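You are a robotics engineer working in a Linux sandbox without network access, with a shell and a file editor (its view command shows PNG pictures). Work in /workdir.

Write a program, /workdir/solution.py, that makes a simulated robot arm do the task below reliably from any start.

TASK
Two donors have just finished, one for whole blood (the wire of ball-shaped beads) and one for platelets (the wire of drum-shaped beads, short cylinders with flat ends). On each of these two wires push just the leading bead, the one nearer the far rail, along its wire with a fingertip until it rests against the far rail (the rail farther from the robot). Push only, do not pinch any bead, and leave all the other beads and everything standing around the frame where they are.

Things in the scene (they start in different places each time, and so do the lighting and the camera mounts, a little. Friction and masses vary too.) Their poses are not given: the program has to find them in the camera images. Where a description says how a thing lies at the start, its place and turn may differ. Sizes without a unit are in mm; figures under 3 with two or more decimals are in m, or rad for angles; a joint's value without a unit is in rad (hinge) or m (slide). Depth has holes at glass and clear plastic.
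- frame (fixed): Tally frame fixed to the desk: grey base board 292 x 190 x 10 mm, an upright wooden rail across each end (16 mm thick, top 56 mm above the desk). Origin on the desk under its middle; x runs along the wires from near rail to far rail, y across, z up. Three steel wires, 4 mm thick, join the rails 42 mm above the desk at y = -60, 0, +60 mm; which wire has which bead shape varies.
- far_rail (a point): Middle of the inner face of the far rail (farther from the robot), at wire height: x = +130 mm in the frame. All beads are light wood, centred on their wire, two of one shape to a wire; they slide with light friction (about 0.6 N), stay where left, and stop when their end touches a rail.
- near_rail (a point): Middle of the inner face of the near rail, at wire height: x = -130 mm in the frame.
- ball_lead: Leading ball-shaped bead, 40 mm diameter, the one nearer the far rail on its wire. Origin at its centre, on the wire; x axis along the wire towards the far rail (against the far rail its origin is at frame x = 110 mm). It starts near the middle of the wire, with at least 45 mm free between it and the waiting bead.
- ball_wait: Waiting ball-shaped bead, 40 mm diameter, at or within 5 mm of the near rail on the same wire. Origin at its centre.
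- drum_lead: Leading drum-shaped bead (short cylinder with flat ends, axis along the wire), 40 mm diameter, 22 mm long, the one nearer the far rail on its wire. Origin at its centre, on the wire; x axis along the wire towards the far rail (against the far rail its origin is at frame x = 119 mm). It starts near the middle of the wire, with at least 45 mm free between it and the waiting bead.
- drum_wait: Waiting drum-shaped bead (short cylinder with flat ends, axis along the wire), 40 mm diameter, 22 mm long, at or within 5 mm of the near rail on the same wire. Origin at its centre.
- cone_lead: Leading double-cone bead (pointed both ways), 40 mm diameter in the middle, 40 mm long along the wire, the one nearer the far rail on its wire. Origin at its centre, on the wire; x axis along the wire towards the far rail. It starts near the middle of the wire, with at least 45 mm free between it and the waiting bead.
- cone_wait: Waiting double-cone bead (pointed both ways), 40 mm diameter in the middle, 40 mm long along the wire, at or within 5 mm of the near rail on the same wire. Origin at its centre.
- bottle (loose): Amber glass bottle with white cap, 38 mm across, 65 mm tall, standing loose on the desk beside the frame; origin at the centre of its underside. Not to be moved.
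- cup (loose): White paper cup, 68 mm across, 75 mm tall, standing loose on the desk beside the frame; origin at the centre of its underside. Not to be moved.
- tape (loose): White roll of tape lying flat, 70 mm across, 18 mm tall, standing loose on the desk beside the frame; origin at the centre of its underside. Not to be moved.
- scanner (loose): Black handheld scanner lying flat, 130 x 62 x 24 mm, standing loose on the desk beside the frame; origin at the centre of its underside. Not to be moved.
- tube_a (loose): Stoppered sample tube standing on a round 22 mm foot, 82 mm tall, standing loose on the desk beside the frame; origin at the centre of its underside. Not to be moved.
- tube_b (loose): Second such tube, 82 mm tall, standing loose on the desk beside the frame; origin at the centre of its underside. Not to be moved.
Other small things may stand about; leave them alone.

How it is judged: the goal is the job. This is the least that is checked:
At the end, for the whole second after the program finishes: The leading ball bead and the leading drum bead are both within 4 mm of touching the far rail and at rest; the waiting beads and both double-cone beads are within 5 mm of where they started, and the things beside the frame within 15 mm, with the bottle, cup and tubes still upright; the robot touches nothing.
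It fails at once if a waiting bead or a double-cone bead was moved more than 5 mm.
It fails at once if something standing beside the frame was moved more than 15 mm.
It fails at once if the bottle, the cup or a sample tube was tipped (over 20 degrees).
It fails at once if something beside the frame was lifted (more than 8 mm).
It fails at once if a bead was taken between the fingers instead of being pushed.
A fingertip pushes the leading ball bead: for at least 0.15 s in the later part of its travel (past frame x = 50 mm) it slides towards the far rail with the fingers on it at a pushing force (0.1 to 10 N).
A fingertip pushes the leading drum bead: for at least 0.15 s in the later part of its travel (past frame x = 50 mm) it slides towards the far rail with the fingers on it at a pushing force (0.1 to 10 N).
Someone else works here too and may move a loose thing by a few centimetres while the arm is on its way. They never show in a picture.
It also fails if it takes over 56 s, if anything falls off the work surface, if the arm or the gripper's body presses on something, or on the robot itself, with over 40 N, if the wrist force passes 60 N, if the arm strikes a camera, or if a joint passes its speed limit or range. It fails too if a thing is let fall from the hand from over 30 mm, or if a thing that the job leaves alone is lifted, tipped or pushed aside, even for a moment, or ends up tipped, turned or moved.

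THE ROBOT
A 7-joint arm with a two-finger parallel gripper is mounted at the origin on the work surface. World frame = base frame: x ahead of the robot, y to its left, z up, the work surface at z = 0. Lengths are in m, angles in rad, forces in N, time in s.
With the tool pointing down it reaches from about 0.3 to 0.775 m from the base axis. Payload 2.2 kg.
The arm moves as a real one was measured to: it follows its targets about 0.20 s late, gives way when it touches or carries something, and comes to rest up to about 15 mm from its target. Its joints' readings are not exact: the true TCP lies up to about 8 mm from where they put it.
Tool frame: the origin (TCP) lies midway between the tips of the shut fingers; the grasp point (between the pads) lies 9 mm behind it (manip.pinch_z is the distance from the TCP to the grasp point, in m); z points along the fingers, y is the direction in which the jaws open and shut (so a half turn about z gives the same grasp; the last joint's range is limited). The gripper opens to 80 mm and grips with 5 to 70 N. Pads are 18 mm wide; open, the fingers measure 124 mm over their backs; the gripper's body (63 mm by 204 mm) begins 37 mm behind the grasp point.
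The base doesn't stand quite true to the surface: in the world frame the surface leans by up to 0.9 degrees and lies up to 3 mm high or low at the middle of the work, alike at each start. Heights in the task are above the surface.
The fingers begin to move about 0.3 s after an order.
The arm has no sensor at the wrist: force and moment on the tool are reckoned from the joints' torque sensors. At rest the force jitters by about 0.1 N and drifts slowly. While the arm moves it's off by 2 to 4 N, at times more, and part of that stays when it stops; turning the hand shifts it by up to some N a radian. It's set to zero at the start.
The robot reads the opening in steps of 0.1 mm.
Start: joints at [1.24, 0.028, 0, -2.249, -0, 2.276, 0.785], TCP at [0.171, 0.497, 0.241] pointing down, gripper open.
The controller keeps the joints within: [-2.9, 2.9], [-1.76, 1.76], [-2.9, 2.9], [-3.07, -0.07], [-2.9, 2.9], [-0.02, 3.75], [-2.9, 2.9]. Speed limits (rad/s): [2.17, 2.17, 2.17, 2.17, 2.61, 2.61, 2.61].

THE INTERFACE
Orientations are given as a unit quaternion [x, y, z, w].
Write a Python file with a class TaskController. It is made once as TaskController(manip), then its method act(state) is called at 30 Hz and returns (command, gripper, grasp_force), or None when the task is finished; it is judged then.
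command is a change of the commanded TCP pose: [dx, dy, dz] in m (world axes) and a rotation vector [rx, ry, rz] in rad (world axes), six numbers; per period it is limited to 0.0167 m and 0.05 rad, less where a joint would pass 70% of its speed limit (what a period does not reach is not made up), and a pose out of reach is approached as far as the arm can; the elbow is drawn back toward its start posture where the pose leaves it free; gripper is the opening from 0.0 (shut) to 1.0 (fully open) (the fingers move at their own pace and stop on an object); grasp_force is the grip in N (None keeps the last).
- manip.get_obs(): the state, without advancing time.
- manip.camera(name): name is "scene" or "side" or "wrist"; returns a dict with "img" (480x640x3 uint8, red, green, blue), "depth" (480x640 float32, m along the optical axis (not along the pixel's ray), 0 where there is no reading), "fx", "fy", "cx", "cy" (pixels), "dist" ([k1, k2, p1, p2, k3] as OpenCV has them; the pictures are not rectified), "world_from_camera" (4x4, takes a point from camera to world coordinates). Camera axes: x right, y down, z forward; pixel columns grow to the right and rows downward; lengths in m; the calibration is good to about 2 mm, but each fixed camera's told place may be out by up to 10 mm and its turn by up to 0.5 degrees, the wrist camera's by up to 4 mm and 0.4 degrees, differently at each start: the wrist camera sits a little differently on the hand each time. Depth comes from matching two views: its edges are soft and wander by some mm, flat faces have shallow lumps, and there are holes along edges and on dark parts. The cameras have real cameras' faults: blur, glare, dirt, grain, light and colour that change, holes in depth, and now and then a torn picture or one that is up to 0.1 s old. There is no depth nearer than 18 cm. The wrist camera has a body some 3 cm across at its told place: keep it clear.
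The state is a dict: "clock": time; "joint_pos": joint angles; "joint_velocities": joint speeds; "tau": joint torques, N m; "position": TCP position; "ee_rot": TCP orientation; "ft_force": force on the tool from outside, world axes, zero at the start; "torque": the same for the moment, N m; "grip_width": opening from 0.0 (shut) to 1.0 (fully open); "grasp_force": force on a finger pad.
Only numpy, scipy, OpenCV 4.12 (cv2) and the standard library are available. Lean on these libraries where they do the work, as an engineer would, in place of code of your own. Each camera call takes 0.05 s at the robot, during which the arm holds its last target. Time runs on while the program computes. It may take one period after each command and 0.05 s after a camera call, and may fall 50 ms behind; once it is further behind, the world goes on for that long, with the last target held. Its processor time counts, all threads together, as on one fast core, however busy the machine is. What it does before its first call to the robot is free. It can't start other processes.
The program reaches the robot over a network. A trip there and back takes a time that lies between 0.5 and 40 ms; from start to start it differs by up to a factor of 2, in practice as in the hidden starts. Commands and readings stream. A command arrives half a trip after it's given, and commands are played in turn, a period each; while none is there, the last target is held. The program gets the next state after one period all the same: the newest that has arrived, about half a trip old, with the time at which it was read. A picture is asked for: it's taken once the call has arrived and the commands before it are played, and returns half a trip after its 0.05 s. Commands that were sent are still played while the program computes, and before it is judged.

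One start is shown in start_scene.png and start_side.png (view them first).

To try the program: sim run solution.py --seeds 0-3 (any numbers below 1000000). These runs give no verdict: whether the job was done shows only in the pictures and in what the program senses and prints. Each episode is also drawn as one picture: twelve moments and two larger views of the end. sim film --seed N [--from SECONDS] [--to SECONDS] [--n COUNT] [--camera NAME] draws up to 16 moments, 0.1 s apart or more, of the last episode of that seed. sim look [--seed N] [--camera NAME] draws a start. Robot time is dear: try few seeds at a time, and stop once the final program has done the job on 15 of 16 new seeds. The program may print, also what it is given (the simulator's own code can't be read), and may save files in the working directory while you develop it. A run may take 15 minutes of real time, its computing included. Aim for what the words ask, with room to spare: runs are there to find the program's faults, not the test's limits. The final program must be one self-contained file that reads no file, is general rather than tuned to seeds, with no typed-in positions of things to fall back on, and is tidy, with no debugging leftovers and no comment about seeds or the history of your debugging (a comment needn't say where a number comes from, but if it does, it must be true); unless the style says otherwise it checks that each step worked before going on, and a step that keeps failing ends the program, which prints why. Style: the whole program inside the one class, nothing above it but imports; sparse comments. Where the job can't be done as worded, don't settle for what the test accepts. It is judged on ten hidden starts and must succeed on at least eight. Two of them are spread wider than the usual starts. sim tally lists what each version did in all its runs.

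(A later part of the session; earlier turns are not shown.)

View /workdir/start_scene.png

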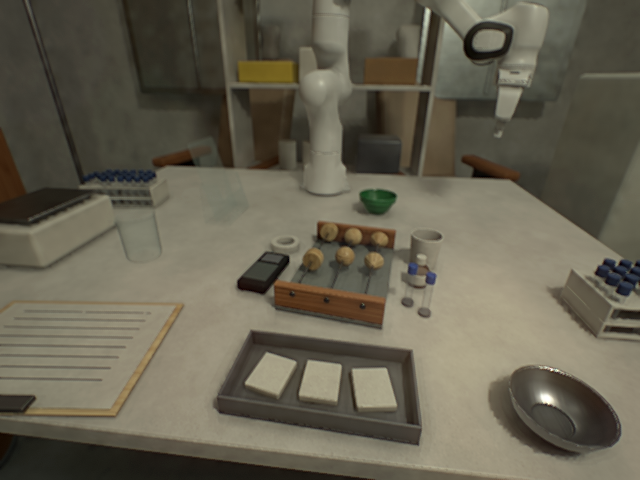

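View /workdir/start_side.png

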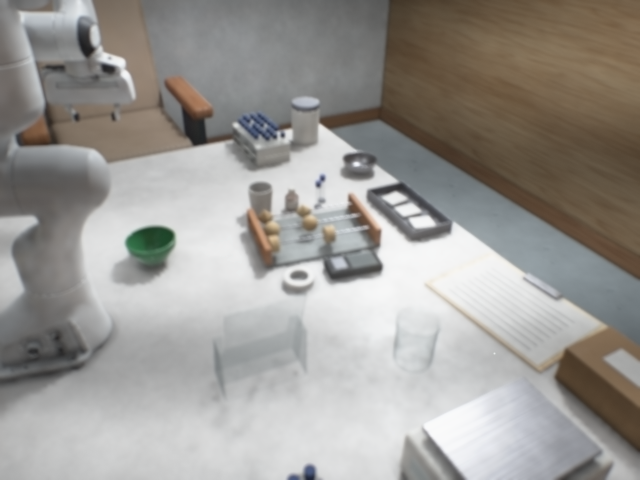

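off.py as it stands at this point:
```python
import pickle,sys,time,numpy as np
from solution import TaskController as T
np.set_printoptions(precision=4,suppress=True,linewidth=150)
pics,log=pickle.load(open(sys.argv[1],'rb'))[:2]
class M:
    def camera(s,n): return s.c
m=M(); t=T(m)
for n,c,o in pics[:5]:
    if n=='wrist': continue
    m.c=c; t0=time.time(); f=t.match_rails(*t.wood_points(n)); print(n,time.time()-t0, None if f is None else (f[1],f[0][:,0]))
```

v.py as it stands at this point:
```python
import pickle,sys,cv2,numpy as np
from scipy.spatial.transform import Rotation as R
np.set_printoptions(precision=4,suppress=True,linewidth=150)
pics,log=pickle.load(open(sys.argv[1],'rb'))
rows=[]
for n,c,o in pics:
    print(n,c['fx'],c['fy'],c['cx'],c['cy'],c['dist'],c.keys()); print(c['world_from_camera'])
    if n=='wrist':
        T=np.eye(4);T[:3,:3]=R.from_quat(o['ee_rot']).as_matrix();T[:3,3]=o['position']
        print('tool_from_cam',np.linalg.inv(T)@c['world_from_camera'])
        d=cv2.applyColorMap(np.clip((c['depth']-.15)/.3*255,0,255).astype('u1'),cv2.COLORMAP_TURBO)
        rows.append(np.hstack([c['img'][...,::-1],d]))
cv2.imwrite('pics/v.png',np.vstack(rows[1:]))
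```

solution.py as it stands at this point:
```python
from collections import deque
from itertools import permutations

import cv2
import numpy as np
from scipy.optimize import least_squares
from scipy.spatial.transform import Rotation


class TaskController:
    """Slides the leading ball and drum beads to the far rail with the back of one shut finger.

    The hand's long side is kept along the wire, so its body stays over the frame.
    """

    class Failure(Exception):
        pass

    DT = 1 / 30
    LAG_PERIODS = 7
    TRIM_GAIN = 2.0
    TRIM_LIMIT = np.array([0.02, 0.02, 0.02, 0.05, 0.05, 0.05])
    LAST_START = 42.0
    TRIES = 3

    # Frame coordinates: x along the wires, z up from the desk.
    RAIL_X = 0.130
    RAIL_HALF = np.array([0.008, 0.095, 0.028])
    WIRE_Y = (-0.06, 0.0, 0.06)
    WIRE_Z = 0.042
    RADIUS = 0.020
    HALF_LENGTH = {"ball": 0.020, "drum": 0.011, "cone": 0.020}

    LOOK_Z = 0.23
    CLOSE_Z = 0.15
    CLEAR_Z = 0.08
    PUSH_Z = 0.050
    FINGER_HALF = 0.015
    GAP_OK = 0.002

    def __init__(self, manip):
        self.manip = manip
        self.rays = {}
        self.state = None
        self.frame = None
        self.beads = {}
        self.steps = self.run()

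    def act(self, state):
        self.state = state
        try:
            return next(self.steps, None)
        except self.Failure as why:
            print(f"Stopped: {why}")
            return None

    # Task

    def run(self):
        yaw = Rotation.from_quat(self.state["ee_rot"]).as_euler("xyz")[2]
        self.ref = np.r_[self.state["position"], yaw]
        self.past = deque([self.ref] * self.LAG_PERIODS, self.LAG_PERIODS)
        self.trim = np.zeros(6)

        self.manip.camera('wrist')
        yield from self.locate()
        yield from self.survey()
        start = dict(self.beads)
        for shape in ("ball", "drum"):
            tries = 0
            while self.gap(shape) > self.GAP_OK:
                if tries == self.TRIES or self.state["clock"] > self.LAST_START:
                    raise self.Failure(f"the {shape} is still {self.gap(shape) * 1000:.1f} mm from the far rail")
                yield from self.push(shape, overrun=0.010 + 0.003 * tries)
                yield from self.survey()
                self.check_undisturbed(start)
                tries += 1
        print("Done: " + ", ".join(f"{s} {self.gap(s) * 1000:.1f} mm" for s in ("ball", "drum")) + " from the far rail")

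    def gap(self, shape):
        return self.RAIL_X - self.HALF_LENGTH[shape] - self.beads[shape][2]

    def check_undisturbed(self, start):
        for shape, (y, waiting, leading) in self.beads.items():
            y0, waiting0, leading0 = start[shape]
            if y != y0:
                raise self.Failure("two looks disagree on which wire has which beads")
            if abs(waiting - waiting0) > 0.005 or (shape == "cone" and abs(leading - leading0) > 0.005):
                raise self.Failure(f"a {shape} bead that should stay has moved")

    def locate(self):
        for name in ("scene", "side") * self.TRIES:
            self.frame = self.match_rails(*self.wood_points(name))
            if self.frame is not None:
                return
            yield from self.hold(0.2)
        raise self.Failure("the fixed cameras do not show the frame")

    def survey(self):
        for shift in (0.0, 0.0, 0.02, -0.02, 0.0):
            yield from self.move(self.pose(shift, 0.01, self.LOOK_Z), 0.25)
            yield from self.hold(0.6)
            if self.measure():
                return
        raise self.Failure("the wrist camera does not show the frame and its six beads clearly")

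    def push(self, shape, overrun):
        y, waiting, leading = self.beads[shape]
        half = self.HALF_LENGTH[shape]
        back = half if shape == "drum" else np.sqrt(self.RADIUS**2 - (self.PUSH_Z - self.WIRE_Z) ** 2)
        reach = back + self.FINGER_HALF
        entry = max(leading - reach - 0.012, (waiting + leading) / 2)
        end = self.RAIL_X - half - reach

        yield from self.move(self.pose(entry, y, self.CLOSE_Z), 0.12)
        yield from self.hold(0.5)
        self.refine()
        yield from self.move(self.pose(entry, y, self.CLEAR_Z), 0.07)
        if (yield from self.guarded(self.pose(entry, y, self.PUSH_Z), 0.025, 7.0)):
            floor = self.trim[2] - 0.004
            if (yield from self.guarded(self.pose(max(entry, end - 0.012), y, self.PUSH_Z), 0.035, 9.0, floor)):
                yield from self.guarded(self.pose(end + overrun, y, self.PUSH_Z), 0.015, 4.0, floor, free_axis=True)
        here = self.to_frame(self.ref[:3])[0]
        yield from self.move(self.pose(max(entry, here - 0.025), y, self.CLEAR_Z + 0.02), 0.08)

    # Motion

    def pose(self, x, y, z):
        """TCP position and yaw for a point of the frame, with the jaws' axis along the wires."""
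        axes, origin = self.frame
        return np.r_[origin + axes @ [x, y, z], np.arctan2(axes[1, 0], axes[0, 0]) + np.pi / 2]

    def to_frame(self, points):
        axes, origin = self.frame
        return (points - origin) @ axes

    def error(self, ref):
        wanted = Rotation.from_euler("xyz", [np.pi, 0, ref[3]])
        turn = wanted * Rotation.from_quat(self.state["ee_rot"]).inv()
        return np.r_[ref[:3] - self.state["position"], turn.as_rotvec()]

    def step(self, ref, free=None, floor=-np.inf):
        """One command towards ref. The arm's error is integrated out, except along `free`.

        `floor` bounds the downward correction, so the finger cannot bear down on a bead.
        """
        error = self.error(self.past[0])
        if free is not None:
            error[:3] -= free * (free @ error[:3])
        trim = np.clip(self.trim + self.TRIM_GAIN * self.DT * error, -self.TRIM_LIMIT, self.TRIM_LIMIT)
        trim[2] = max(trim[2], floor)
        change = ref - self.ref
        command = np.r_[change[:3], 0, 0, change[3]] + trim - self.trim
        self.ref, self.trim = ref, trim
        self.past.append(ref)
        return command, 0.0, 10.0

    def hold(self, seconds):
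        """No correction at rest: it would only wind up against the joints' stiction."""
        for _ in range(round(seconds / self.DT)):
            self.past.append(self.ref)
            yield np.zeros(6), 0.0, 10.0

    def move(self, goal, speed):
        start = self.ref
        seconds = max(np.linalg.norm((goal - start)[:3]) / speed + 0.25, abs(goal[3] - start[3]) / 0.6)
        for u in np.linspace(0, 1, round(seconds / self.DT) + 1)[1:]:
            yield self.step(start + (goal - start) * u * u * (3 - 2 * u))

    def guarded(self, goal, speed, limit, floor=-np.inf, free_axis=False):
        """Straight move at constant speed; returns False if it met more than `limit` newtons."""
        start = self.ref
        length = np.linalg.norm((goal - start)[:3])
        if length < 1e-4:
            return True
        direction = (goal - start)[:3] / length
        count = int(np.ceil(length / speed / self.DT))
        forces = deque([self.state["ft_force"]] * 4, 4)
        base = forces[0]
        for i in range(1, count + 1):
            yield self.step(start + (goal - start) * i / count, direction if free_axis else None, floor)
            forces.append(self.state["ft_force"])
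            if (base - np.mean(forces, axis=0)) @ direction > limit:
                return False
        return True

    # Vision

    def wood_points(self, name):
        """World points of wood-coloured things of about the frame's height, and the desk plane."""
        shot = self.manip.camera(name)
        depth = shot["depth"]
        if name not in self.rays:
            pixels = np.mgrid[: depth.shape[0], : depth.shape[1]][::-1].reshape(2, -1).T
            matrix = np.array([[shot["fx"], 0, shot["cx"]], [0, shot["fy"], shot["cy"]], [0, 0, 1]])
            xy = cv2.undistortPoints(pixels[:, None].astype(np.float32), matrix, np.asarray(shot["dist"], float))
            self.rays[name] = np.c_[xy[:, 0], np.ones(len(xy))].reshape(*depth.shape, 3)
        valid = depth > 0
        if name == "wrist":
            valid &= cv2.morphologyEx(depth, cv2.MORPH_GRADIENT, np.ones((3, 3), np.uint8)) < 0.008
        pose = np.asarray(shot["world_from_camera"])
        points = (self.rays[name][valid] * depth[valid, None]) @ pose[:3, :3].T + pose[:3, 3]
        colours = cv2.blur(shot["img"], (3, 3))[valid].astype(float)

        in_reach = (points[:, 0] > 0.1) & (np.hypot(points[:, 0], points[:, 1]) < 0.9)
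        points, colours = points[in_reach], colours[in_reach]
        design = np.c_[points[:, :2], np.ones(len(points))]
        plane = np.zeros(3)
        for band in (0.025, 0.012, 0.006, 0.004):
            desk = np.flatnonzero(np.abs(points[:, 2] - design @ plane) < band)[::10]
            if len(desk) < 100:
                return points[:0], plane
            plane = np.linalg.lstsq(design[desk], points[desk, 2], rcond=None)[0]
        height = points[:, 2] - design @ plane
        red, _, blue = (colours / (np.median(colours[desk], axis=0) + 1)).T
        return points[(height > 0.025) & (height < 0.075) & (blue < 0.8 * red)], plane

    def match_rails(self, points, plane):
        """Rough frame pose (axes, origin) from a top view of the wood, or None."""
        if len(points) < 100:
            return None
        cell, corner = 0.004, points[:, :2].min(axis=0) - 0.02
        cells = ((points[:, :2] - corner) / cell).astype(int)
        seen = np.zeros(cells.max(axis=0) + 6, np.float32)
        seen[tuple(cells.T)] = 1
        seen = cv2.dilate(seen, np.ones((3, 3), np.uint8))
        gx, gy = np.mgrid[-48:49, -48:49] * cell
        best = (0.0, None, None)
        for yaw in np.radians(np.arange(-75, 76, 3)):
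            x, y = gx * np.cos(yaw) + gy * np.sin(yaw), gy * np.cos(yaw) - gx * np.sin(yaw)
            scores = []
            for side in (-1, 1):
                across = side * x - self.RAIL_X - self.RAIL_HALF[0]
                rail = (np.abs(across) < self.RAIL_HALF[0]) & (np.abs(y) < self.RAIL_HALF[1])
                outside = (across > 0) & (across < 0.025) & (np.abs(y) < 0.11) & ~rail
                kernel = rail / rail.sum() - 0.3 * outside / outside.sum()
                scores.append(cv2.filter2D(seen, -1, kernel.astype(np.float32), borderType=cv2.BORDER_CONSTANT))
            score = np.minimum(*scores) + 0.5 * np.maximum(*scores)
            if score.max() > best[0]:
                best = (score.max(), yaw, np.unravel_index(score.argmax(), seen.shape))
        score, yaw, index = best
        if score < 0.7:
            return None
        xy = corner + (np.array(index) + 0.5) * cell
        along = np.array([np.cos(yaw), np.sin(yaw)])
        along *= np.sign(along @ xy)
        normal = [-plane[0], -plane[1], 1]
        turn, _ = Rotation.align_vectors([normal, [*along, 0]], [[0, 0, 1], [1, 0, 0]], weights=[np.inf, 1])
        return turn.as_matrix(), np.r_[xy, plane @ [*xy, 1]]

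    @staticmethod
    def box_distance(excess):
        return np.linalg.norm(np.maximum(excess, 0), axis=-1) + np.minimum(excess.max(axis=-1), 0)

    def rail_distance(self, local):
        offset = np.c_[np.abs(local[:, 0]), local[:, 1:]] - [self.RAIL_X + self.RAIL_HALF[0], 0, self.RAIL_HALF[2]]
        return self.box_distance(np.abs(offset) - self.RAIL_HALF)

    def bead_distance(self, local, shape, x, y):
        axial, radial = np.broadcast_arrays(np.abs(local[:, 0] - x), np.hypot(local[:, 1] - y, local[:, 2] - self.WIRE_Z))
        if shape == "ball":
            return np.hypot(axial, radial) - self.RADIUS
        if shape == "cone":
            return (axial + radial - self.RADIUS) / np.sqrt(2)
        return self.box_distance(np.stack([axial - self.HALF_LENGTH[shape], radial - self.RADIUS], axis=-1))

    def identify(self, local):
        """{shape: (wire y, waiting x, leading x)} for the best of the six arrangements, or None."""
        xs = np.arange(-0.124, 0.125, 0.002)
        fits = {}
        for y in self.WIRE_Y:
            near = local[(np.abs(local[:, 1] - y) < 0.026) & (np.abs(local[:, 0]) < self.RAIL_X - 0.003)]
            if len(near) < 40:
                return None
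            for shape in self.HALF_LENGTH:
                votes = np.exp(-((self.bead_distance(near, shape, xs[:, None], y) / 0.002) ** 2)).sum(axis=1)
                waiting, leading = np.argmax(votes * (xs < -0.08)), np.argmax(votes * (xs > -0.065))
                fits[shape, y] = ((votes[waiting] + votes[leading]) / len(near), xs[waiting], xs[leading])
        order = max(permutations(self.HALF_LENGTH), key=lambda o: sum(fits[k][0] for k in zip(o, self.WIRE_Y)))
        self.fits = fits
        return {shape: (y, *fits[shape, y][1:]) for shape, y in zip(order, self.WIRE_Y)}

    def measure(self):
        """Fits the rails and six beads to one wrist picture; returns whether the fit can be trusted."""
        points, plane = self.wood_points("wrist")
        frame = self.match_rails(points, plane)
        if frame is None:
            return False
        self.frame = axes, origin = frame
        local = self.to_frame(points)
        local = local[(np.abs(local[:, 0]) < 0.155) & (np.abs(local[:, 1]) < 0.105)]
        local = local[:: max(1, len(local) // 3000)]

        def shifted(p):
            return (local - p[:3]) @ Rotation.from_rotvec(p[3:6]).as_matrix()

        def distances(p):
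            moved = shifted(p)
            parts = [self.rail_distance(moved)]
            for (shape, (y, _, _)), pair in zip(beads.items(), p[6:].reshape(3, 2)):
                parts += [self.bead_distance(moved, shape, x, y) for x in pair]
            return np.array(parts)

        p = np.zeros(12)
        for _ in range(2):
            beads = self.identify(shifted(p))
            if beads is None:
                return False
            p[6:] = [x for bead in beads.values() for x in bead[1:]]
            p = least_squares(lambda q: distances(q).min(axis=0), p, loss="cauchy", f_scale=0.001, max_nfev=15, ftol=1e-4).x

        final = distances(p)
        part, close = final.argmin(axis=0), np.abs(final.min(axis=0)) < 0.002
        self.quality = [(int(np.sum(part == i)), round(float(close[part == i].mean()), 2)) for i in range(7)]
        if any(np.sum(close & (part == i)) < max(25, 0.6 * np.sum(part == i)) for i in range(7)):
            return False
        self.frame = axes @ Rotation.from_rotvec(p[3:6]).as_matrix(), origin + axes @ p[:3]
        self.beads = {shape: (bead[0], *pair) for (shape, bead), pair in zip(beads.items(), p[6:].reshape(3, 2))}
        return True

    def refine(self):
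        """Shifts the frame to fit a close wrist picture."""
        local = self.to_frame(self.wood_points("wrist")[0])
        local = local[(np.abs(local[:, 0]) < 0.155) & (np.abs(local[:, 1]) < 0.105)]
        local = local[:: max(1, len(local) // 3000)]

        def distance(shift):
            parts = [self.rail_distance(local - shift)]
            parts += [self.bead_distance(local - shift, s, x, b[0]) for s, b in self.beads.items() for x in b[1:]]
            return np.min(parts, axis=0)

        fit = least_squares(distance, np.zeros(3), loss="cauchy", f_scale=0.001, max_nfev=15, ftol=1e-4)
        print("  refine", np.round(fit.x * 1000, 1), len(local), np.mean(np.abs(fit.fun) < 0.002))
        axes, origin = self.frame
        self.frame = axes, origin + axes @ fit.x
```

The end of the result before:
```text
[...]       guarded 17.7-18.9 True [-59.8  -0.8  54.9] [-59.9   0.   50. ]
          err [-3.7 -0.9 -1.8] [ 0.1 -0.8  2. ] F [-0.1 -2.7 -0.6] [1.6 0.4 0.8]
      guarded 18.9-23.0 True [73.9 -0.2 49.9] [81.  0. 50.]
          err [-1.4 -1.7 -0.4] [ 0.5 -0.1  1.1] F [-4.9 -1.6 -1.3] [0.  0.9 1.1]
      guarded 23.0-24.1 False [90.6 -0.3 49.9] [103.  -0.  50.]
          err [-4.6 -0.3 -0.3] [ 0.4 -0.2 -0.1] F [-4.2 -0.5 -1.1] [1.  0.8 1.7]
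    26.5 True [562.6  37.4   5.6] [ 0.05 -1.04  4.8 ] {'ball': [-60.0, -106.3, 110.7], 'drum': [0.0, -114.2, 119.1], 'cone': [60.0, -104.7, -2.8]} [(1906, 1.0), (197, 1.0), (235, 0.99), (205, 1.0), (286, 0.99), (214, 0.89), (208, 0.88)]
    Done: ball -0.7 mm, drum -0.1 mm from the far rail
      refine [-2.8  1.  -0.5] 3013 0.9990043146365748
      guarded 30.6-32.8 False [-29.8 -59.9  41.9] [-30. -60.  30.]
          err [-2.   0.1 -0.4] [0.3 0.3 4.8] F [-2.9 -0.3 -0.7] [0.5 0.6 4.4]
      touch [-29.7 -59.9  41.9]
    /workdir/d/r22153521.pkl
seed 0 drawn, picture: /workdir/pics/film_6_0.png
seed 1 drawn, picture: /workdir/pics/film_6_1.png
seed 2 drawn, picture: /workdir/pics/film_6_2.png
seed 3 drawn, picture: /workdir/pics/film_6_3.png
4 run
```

```bash
cd /workdir; cat > fg.py <<'E'
import pickle,sys,cv2,numpy as np
from scipy.spatial.transform import Rotation as R
np.set_printoptions(precision=1,suppress=True,linewidth=170)
ims=[]
for f in sys.argv[1:]:
    pics,log,ev=pickle.load(open(f,'rb'))
    w=[p for p in pics if p[0]=='wrist']
    n,c,st=w[0]
    T=np.eye(4);T[:3,:3]=R.from_quat(st['ee_rot']).as_matrix();T[:3,3]=st['position']
    X=np.linalg.inv(T)@c['world_from_camera']; K=np.array([[c['fx'],0,c['cx']],[0,c['fy'],c['cy']],[0,0,1]])
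    m=c['depth']==0
    top=np.median([np.argmax(cv2.blur(m.astype('f4'),(1,5))[300:,u]>.5)+300 for u in range(510,535)])
    def edges(m,row):
        r=cv2.blur(m.astype('f4'),(3,5))[int(row)]>.5; return np.flatnonzero(r[:-1]&~r[1:])+.5
    pts=np.array([[.009,-.04,0],[.009,.0545,0],[.009,.0145,0]])
    uv=cv2.projectPoints((pts-X[:3,3])@X[:3,:3],np.zeros(3),np.zeros(3),K,np.array(c['dist']))[0][:,0]
    mc=np.all([p[1]['depth']==0 for p in w[1:4]],0)
    print(f,X[:3,3]*1000,'top',top,'open',edges(m,top+5),'shut',edges(mc,top+5),'pred',uv.ravel())
    im=c['img'][...,::-1].copy(); im=np.clip(im*(110/im.mean()),0,255).astype('u1'); im[cv2.morphologyEx(m.astype('u1'),cv2.MORPH_GRADIENT,np.ones((2,2)))>0]=(0,0,255)
    i2=w[-1][1]['img'][...,::-1]; i2=np.clip(i2*(110/i2.mean()),0,255).astype('u1')
    ims.append(np.hstack([im[240:],i2[240:]]))
cv2.imwrite('pics/v.png',np.vstack(ims[:6]))
E
python3 fg.py d/r22153587.pkl d/r22153563.pkl d/r22153461.pkl d/r22153521.pkl
```

View /workdir/pics/v.png

```text
d/r22153587.pkl [ 75.9  -7.6 -92.6] top 367.0 open [204.5 295.5 585.5] shut [426.5] pred [193.8 352.9 560.  352.8 404.2 352.4]
d/r22153563.pkl [ 75.9  -7.6 -92.5] top 364.0 open [192.5 321.5 568.5] shut [405.5] pred [193.8 352.9 560.  352.8 404.2 352.4]
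d/r22153461.pkl [ 75.9  -7.6 -92.5] top 368.0 open [204.5 578.5] shut [416.5] pred [193.8 353.  560.  352.9 404.2 352.4]
d/r22153521.pkl [ 75.9  -7.6 -92.6] top 361.0 open [201.5 585.5] shut [418.5] pred [193.8 352.9 560.  352.8 404.2 352.4]
```

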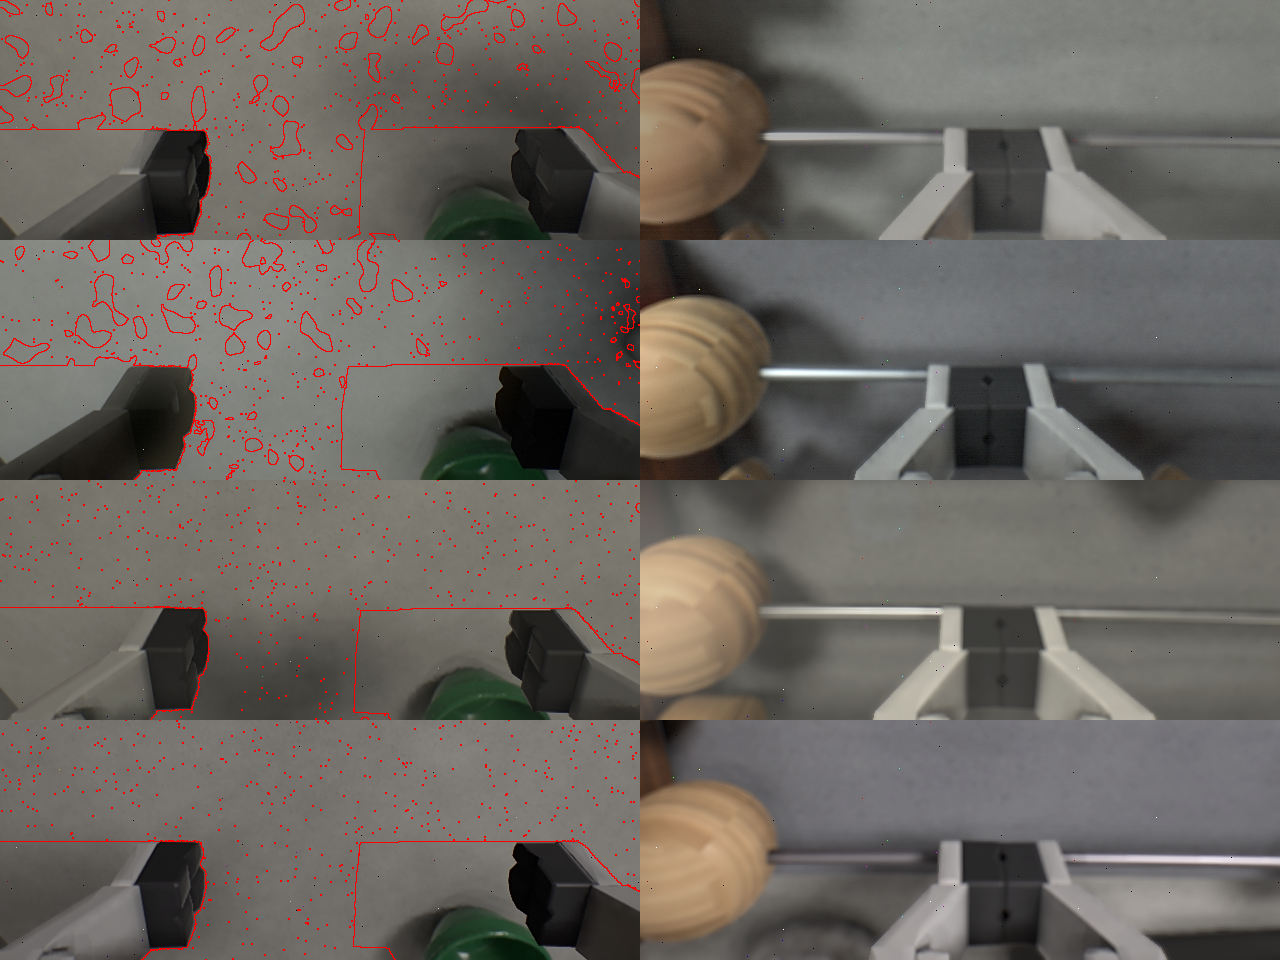

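```bash
cd /workdir; cat > solution.py <<'E'
from collections import deque
from itertools import permutations

import cv2
import numpy as np
from scipy.optimize import least_squares
from scipy.spatial.transform import Rotation


class TaskController:
    """Slides the leading ball and drum beads to the far rail with the back of one fingertip.

    The hand stays shut, its long side along the wire, so that its body stays over the frame.
    """

    class Failure(Exception):
        pass

    DT = 1 / 30
    LAG_PERIODS = 7
    TRIM_GAIN = 2.0
    TRIM_LIMIT = np.array([0.02, 0.02, 0.02, 0.05, 0.05, 0.05])
    OFF_LINE_LIMIT = 0.009
    TRIES = 3
    LATEST_PUSH_START = 41.0

    # Frame coordinates: x along the wires, z up from the desk.
    RAIL_X = 0.130
    RAIL_HALF = np.array([0.008, 0.095, 0.028])
    WIRE_Y = (-0.06, 0.0, 0.06)
    WIRE_Z = 0.042
    RADIUS = 0.020
    HALF_LENGTH = {"ball": 0.020, "drum": 0.011, "cone": 0.020}
    TARGETS = ("ball", "drum")
    GAP_OK = 0.002

    SURVEY_Z = 0.23
    CLOSE_Z = 0.15
    CLEAR_Z = 0.08
    PUSH_Z = 0.0495
    FINGER_THICKNESS = 0.015
    RUN_UP = 0.014

    def __init__(self, manip):
        self.manip = manip
        self.state = None
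        self.rays = {}
        self.wrist_offset = 0.0
        self.frame = None  # (axes, origin) in the world
        self.beads = {}  # shape: (wire y, waiting x, leading x)
        self.ref = self.past = None  # TCP x, y, z, yaw
        self.trim = np.zeros(6)
        self.steps = self.run()

    def act(self, state):
        self.state = state
        try:
            return next(self.steps, None)
        except self.Failure as why:
            print(f"Stopped: {why}")
            return None

    # Task

    def run(self):
        yaw = Rotation.from_quat(self.state["ee_rot"]).as_euler("xyz")[2]
        self.ref = np.r_[self.state["position"], yaw]
        self.past = deque([self.ref] * self.LAG_PERIODS, self.LAG_PERIODS)

        self.calibrate_wrist()
        yield from self.locate()
        yield from self.survey()
        start = self.beads
        for shape in self.TARGETS:
            tries = 0
            while self.gap(shape) > self.GAP_OK:
                if tries == self.TRIES or self.state["clock"] > self.LATEST_PUSH_START:
                    raise self.Failure(f"the {shape} is still {self.gap(shape) * 1000:.1f} mm from the far rail")
                yield from self.push(shape, overrun=0.009 + 0.003 * tries)
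                yield from self.survey()
                self.check_undisturbed(start)
                tries += 1
        print("Done, gaps to the far rail:", ", ".join(f"{s} {self.gap(s) * 1000:.1f} mm" for s in self.TARGETS))

    def gap(self, shape):
        return self.RAIL_X - self.HALF_LENGTH[shape] - self.beads[shape][2]

    def check_undisturbed(self, start):
        for shape, bead in self.beads.items():
            wire, waiting, leading = np.abs(np.subtract(bead, start[shape]))
            if wire > 0:
                raise self.Failure("two looks disagree on which wire has which beads")
            if waiting > 0.005 or (shape not in self.TARGETS and leading > 0.005):
                raise self.Failure(f"a {shape} bead that should stay has moved")

    def locate(self):
        for name in ("scene", "side") * self.TRIES:
            self.frame = self.match_rails(*self.wood_points(name))
            if self.frame is not None:
                return
            yield from self.hold(0.2)
        raise self.Failure("the fixed cameras do not show the frame")

    def survey(self):
        for x in (0.0, 0.0, 0.025, -0.025, 0.0):
            yield from self.move(self.pose(x, 0.01, self.SURVEY_Z), 0.25)
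            yield from self.hold(0.6)
            if self.measure():
                return
        raise self.Failure("the wrist camera does not show the frame and its six beads clearly")

    def look_closely(self, x, y):
        for rise in (0.0, 0.015, 0.03):
            yield from self.move(self.pose(x, y, self.CLOSE_Z + rise), 0.12)
            yield from self.hold(0.5)
            if self.refine():
                return
        raise self.Failure("the close look does not agree with the survey")

    def push(self, shape, overrun):
        y, waiting, leading = self.beads[shape]
        half = self.HALF_LENGTH[shape]
        back = half if shape == "drum" else np.sqrt(self.RADIUS**2 - (self.PUSH_Z - self.WIRE_Z) ** 2)
        reach = back + self.FINGER_THICKNESS
        entry = max(leading - reach - self.RUN_UP, (waiting + leading) / 2)
        end = self.RAIL_X - half - reach

        yield from self.look_closely(entry, y)
        yield from self.move(self.pose(entry, y, self.CLEAR_Z), 0.06)
        if (yield from self.guarded(self.pose(entry, y, self.PUSH_Z), 0.022, 7.0)):
            floor = self.trim[2] - 0.004
            if (yield from self.guarded(self.pose(max(entry, end - 0.010), y, self.PUSH_Z), 0.035, 9.0, floor)):
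                # The arm is soft: aiming past the rail seats the bead with a few newtons.
                yield from self.guarded(self.pose(end + overrun, y, self.PUSH_Z), 0.015, 4.0, floor, yielding=True)
        here = self.to_frame(self.ref[:3])[0]
        yield from self.move(self.pose(max(entry, here - 0.025), y, self.CLEAR_Z + 0.02), 0.08)

    # Motion

    def pose(self, x, y, z):
        """TCP position and yaw for a point of the frame, with the jaws' axis along the wires."""
        axes, origin = self.frame
        return np.r_[origin + axes @ [x, y, z], np.arctan2(axes[1, 0], axes[0, 0]) + np.pi / 2]

    def to_frame(self, points):
        axes, origin = self.frame
        return (points - origin) @ axes

    def tracking_error(self, ignore=None):
        """Error against the reference of one lag ago, without its part along `ignore`."""
        ref = self.past[0]
        offset = ref[:3] - self.state["position"]
        if ignore is not None:
            offset -= ignore * (ignore @ offset)
        turn = Rotation.from_euler("xyz", [np.pi, 0, ref[3]]) * Rotation.from_quat(self.state["ee_rot"]).inv()
        return np.r_[offset, turn.as_rotvec()]

    def step(self, ref, ignore=None, floor=-np.inf):
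        """One command with integral correction; `floor` keeps it from bearing down on a bead."""
        trim = self.trim + self.TRIM_GAIN * self.DT * self.tracking_error(ignore)
        trim = np.clip(trim, -self.TRIM_LIMIT, self.TRIM_LIMIT)
        trim[2] = max(trim[2], floor)
        change = ref - self.ref
        command = np.r_[change[:3], 0, 0, change[3]] + trim - self.trim
        self.ref, self.trim = ref, trim
        self.past.append(ref)
        return command, 0.0, 10.0

    def hold(self, seconds):
        # No correction at rest: it would only wind up against the joints' stiction.
        for _ in range(round(seconds / self.DT)):
            self.past.append(self.ref)
            yield np.zeros(6), 0.0, 10.0

    def move(self, goal, speed):
        start = self.ref
        seconds = max(np.linalg.norm((goal - start)[:3]) / speed + 0.25, abs(goal[3] - start[3]) / 0.6)
        for u in np.linspace(0, 1, round(seconds / self.DT) + 1)[1:]:
            yield self.step(start + (goal - start) * u * u * (3 - 2 * u))

    def guarded(self, goal, speed, max_force, floor=-np.inf, yielding=False):
        """Straight move; returns False if it meets more than `max_force` or strays from the line."""
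        start = self.ref
        length = np.linalg.norm((goal - start)[:3])
        if length < 1e-4:
            return True
        direction = (goal - start)[:3] / length
        count = int(np.ceil(length / speed / self.DT))
        base = np.array(self.state["ft_force"])
        forces = deque([base] * 4, 4)
        for i in range(1, count + 1):
            yield self.step(start + (goal - start) * i / count, direction if yielding else None, floor)
            forces.append(self.state["ft_force"])
            if (base - np.mean(forces, axis=0)) @ direction > max_force:
                return False
            if np.linalg.norm(self.tracking_error(direction)[:3]) > self.OFF_LINE_LIMIT:
                return False
        return True

    # Vision

    def calibrate_wrist(self):
        """Finds the camera's offset along the jaws' axis from an open finger's hole in the depth picture."""
        corner = [0.009, -0.04 * self.state["grip_width"], 0]
        corner = self.state["position"] + Rotation.from_quat(self.state["ee_rot"]).apply(corner)
        offsets = []
        for _ in range(self.TRIES):
            shot = self.manip.camera("wrist")
            x, y, z, _ = np.linalg.solve(shot["world_from_camera"], np.r_[corner, 1])
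            u, v = round(shot["cx"] + shot["fx"] * x / z), round(shot["cy"] + shot["fy"] * y / z)
            seen = cv2.medianBlur((shot["depth"] > 0).astype(np.uint8), 3)
            tip = v + 50 - int(np.median(seen[v + 49 : v - 30 : -1, u - 70 : u - 30].argmax(axis=0)))
            edge = np.percentile(seen[tip + 2 : tip + 10, u - 35 : u + 35].argmax(axis=1), 25) - 35
            if abs(edge) < 26:
                offsets.append(edge * z / shot["fx"])
        if offsets:
            self.wrist_offset = np.median(offsets)
        else:
            print("The finger's outline was not found; using the wrist camera's told place")

    def wood_points(self, name):
        """World points of wood-coloured things of about the frame's height, and the desk plane."""
        shot = self.manip.camera(name)
        depth = shot["depth"]
        if name not in self.rays:
            pixels = np.mgrid[: depth.shape[0], : depth.shape[1]][::-1].reshape(2, -1).T
            matrix = np.array([[shot["fx"], 0, shot["cx"]], [0, shot["fy"], shot["cy"]], [0, 0, 1]])
            xy = cv2.undistortPoints(pixels[:, None].astype(np.float32), matrix, np.asarray(shot["dist"], float))
            self.rays[name] = np.c_[xy[:, 0], np.ones(len(xy))].reshape(*depth.shape, 3)
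        pose = np.array(shot["world_from_camera"])
        valid = depth > 0
        if name == "wrist":
            pose[:3, 3] -= pose[:3, 0] * self.wrist_offset
            valid &= cv2.morphologyEx(depth, cv2.MORPH_GRADIENT, np.ones((3, 3), np.uint8)) < 0.008
        points = (self.rays[name][valid] * depth[valid, None]) @ pose[:3, :3].T + pose[:3, 3]
        colours = cv2.blur(shot["img"], (3, 3))[valid].astype(float)

        in_reach = (points[:, 0] > 0.1) & (np.hypot(points[:, 0], points[:, 1]) < 0.9)
        points, colours = points[in_reach], colours[in_reach]
        design = np.c_[points[:, :2], np.ones(len(points))]
        plane = np.zeros(3)
        for band in (0.025, 0.012, 0.006, 0.004):
            desk = np.flatnonzero(np.abs(points[:, 2] - design @ plane) < band)[::10]
            if len(desk) < 100:
                return points[:0], plane
            plane = np.linalg.lstsq(design[desk], points[desk, 2], rcond=None)[0]
        height = points[:, 2] - design @ plane
        red, _, blue = (colours / (np.median(colours[desk], axis=0) + 1)).T
        return points[(height > 0.025) & (height < 0.075) & (blue < 0.8 * red)], plane

    def match_rails(self, points, plane):
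        """Rough frame pose from a top view of the wood, or None."""
        if len(points) < 100:
            return None
        cell, corner = 0.004, points[:, :2].min(axis=0) - 0.02
        cells = ((points[:, :2] - corner) / cell).astype(int)
        seen = np.zeros(cells.max(axis=0) + 6, np.float32)
        seen[tuple(cells.T)] = 1
        seen = cv2.dilate(seen, np.ones((3, 3), np.uint8))
        gx, gy = np.mgrid[-48:49, -48:49] * cell
        best = (0.0, None, None)
        for yaw in np.radians(np.arange(-75, 76, 3)):
            x, y = gx * np.cos(yaw) + gy * np.sin(yaw), gy * np.cos(yaw) - gx * np.sin(yaw)
            scores = []
            for side in (-1, 1):
                across = side * x - self.RAIL_X - self.RAIL_HALF[0]
                rail = (np.abs(across) < self.RAIL_HALF[0]) & (np.abs(y) < self.RAIL_HALF[1])
                outside = (across > 0) & (across < 0.025) & (np.abs(y) < 0.11) & ~rail
                kernel = rail / rail.sum() - 0.3 * outside / outside.sum()
                scores.append(cv2.filter2D(seen, -1, kernel.astype(np.float32), borderType=cv2.BORDER_CONSTANT))
            score = np.minimum(*scores) + 0.5 * np.maximum(*scores)
            if score.max() > best[0]:
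                best = (score.max(), yaw, np.unravel_index(score.argmax(), seen.shape))
        score, yaw, index = best
        if score < 0.7:
            return None
        xy = corner + (np.array(index) + 0.5) * cell
        along = np.array([np.cos(yaw), np.sin(yaw)])
        along *= np.sign(along @ xy)
        normal = [-plane[0], -plane[1], 1]
        turn, _ = Rotation.align_vectors([normal, [*along, 0]], [[0, 0, 1], [1, 0, 0]], weights=[np.inf, 1])
        return turn.as_matrix(), np.r_[xy, plane @ [*xy, 1]]

    def on_frame(self, points):
        local = self.to_frame(points)
        local = local[(np.abs(local[:, 0]) < 0.155) & (np.abs(local[:, 1]) < 0.105)]
        return local[:: max(1, len(local) // 3000)]

    @staticmethod
    def box_distance(excess):
        return np.linalg.norm(np.maximum(excess, 0), axis=-1) + np.minimum(excess.max(axis=-1), 0)

    def bead_distance(self, local, shape, x, y):
        axial = np.abs(local[:, 0] - x)
        radial = np.broadcast_to(np.hypot(local[:, 1] - y, local[:, 2] - self.WIRE_Z), axial.shape)
        if shape == "ball":
            return np.hypot(axial, radial) - self.RADIUS
        if shape == "cone":
            return (axial + radial - self.RADIUS) / np.sqrt(2)
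        return self.box_distance(np.stack([axial - self.HALF_LENGTH[shape], radial - self.RADIUS], axis=-1))

    def model_distances(self, local, beads):
        """Signed distance of each point to the rails (first row) and to each of the six beads."""
        offset = np.c_[np.abs(local[:, 0]), local[:, 1:]] - [self.RAIL_X + self.RAIL_HALF[0], 0, self.RAIL_HALF[2]]
        rows = [self.box_distance(np.abs(offset) - self.RAIL_HALF)]
        rows += [self.bead_distance(local, shape, x, y) for shape, (y, *xs) in beads.items() for x in xs]
        return np.array(rows)

    @staticmethod
    def robust_fit(residuals, guess):
        return least_squares(residuals, guess, loss="cauchy", f_scale=0.001, max_nfev=15, ftol=1e-4)

    def identify(self, local):
        """The best of the six ways to give the shapes to the wires, with rough bead places, or None."""
        xs = np.arange(-0.124, 0.125, 0.002)
        scores, places = {}, {}
        for y in self.WIRE_Y:
            near = local[(np.abs(local[:, 1] - y) < 0.026) & (np.abs(local[:, 0]) < self.RAIL_X - 0.003)]
            if len(near) < 40:
                return None
            for shape in self.HALF_LENGTH:
                votes = np.exp(-((self.bead_distance(near, shape, xs[:, None], y) / 0.002) ** 2)).sum(axis=1)
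                peaks = [np.argmax(votes * (xs < -0.08)), np.argmax(votes * (xs > -0.065))]
                scores[shape, y], places[shape, y] = votes[peaks].sum() / len(near), xs[peaks]
        order = max(permutations(self.HALF_LENGTH), key=lambda o: sum(scores[k] for k in zip(o, self.WIRE_Y)))
        return {shape: (y, *places[shape, y]) for shape, y in zip(order, self.WIRE_Y)}

    def measure(self):
        """Fits the frame's pose and all six beads to a wrist picture; returns whether the fit is good."""
        points, plane = self.wood_points("wrist")
        frame = self.match_rails(points, plane)
        if frame is None:
            return False
        self.frame = axes, origin = frame
        local = self.on_frame(points)

        def moved(p):
            return (local - p[:3]) @ Rotation.from_rotvec(p[3:6]).as_matrix()

        def placed(p):
            return {shape: (bead[0], *xs) for (shape, bead), xs in zip(beads.items(), p[6:].reshape(3, 2))}

        p = np.zeros(12)
        for _ in range(2):
            beads = self.identify(moved(p))
            if beads is None:
                return False
            p[6:] = [x for bead in beads.values() for x in bead[1:]]
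            p = self.robust_fit(lambda q: self.model_distances(moved(q), placed(q)).min(axis=0), p).x

        distances = self.model_distances(moved(p), placed(p))
        part, close = distances.argmin(axis=0), np.abs(distances.min(axis=0)) < 0.002
        if any(np.sum(close[part == i]) < max(25, 0.6 * np.sum(part == i)) for i in range(len(distances))):
            return False
        self.frame = axes @ Rotation.from_rotvec(p[3:6]).as_matrix(), origin + axes @ p[:3]
        self.beads = placed(p)
        return True

    def refine(self):
        """Shifts the frame to fit a close wrist picture; returns whether the fit is good."""
        local = self.on_frame(self.wood_points("wrist")[0])
        if len(local) < 300:
            return False
        fit = self.robust_fit(lambda shift: self.model_distances(local - shift, self.beads).min(axis=0), np.zeros(3))
        if np.mean(np.abs(fit.fun) < 0.002) < 0.7 or np.linalg.norm(fit.x) > 0.012:
            return False
        axes, origin = self.frame
        self.frame = axes, origin + axes @ fit.x
        return True
E
cat > off.py <<'E'
import pickle,sys,time,numpy as np,cv2
from solution import TaskController as T
np.set_printoptions(precision=1,suppress=True,linewidth=150)
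class M:
    def camera(s,n): return s.c
for f in sys.argv[1:]:
    pics=pickle.load(open(f,'rb'))[0]; m=M(); t=T(m)
    _,m.c,t.state=pics[0]; t.calibrate_wrist(); print(f,'offset',round(t.wrist_offset*1000,1))
    m.c=[p[1] for p in pics if p[0]=='wrist' and p[2]['clock']>2][0]
    print(t.measure(),{k:np.array(v)*1000 for k,v in t.beads.items()})
    l=t.on_frame(t.wood_points('wrist')[0])
    for y in t.WIRE_Y:
        near=l[(abs(l[:,1]-y)<.026)&(abs(l[:,0])<.127)]; xs=np.arange(-.124,.125,.002); o=[]
        for sh in t.HALF_LENGTH:
            v=np.exp(-(t.bead_distance(near,sh,xs[:,None],y)/.002)**2).sum(1); o.append((sh,round((v[xs<-.08].max()+v[xs>-.065].max())/len(near),2).item()))
        print('  ',o)
E
python3 off.py d/r22153587.pkl d/r22153563.pkl d/r22153461.pkl d/r22153521.pkl
```

```text
d/r22153587.pkl offset 3.1
True {'cone': array([ -60. , -106.5,   15.3]), 'ball': array([   0. , -108.7,    9.8]), 'drum': array([  60. , -118.2,  -19.5])}
   [('ball', 0.57), ('drum', 0.34), ('cone', 0.77)]
   [('ball', 0.9), ('drum', 0.63), ('cone', 0.45)]
   [('ball', 0.7), ('drum', 0.92), ('cone', 0.28)]
d/r22153563.pkl offset -0.6
True {'drum': array([ -60. , -117. ,   -3.2]), 'cone': array([   0. , -105.5,   32.6]), 'ball': array([  60. , -108.7,   -8.7])}
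   [('ball', 0.72), ('drum', 0.88), ('cone', 0.28)]
   [('ball', 0.56), ('drum', 0.35), ('cone', 0.75)]
   [('ball', 0.9), ('drum', 0.63), ('cone', 0.41)]
d/r22153461.pkl offset 2.9
True {'drum': array([ -60. , -117.6,   -3.7]), 'ball': array([   0. , -108.7,   17.1]), 'cone': array([  60. , -108.3,   22.2])}
   [('ball', 0.73), ('drum', 0.91), ('cone', 0.3)]
   [('ball', 0.9), ('drum', 0.66), ('cone', 0.41)]
   [('ball', 0.57), ('drum', 0.36), ('cone', 0.76)]
d/r22153521.pkl offset 1.8
True {'ball': array([ -60. , -106.7,   15.9]), 'drum': array([   0. , -114.3,  -21.3]), 'cone': array([  60. , -104.7,   -2.8])}
   [('ball', 0.9), ('drum', 0.65), ('cone', 0.41)]
   [('ball', 0.71), ('drum', 0.92), ('cone', 0.29)]
   [('ball', 0.58), ('drum', 0.34), ('cone', 0.75)]
```

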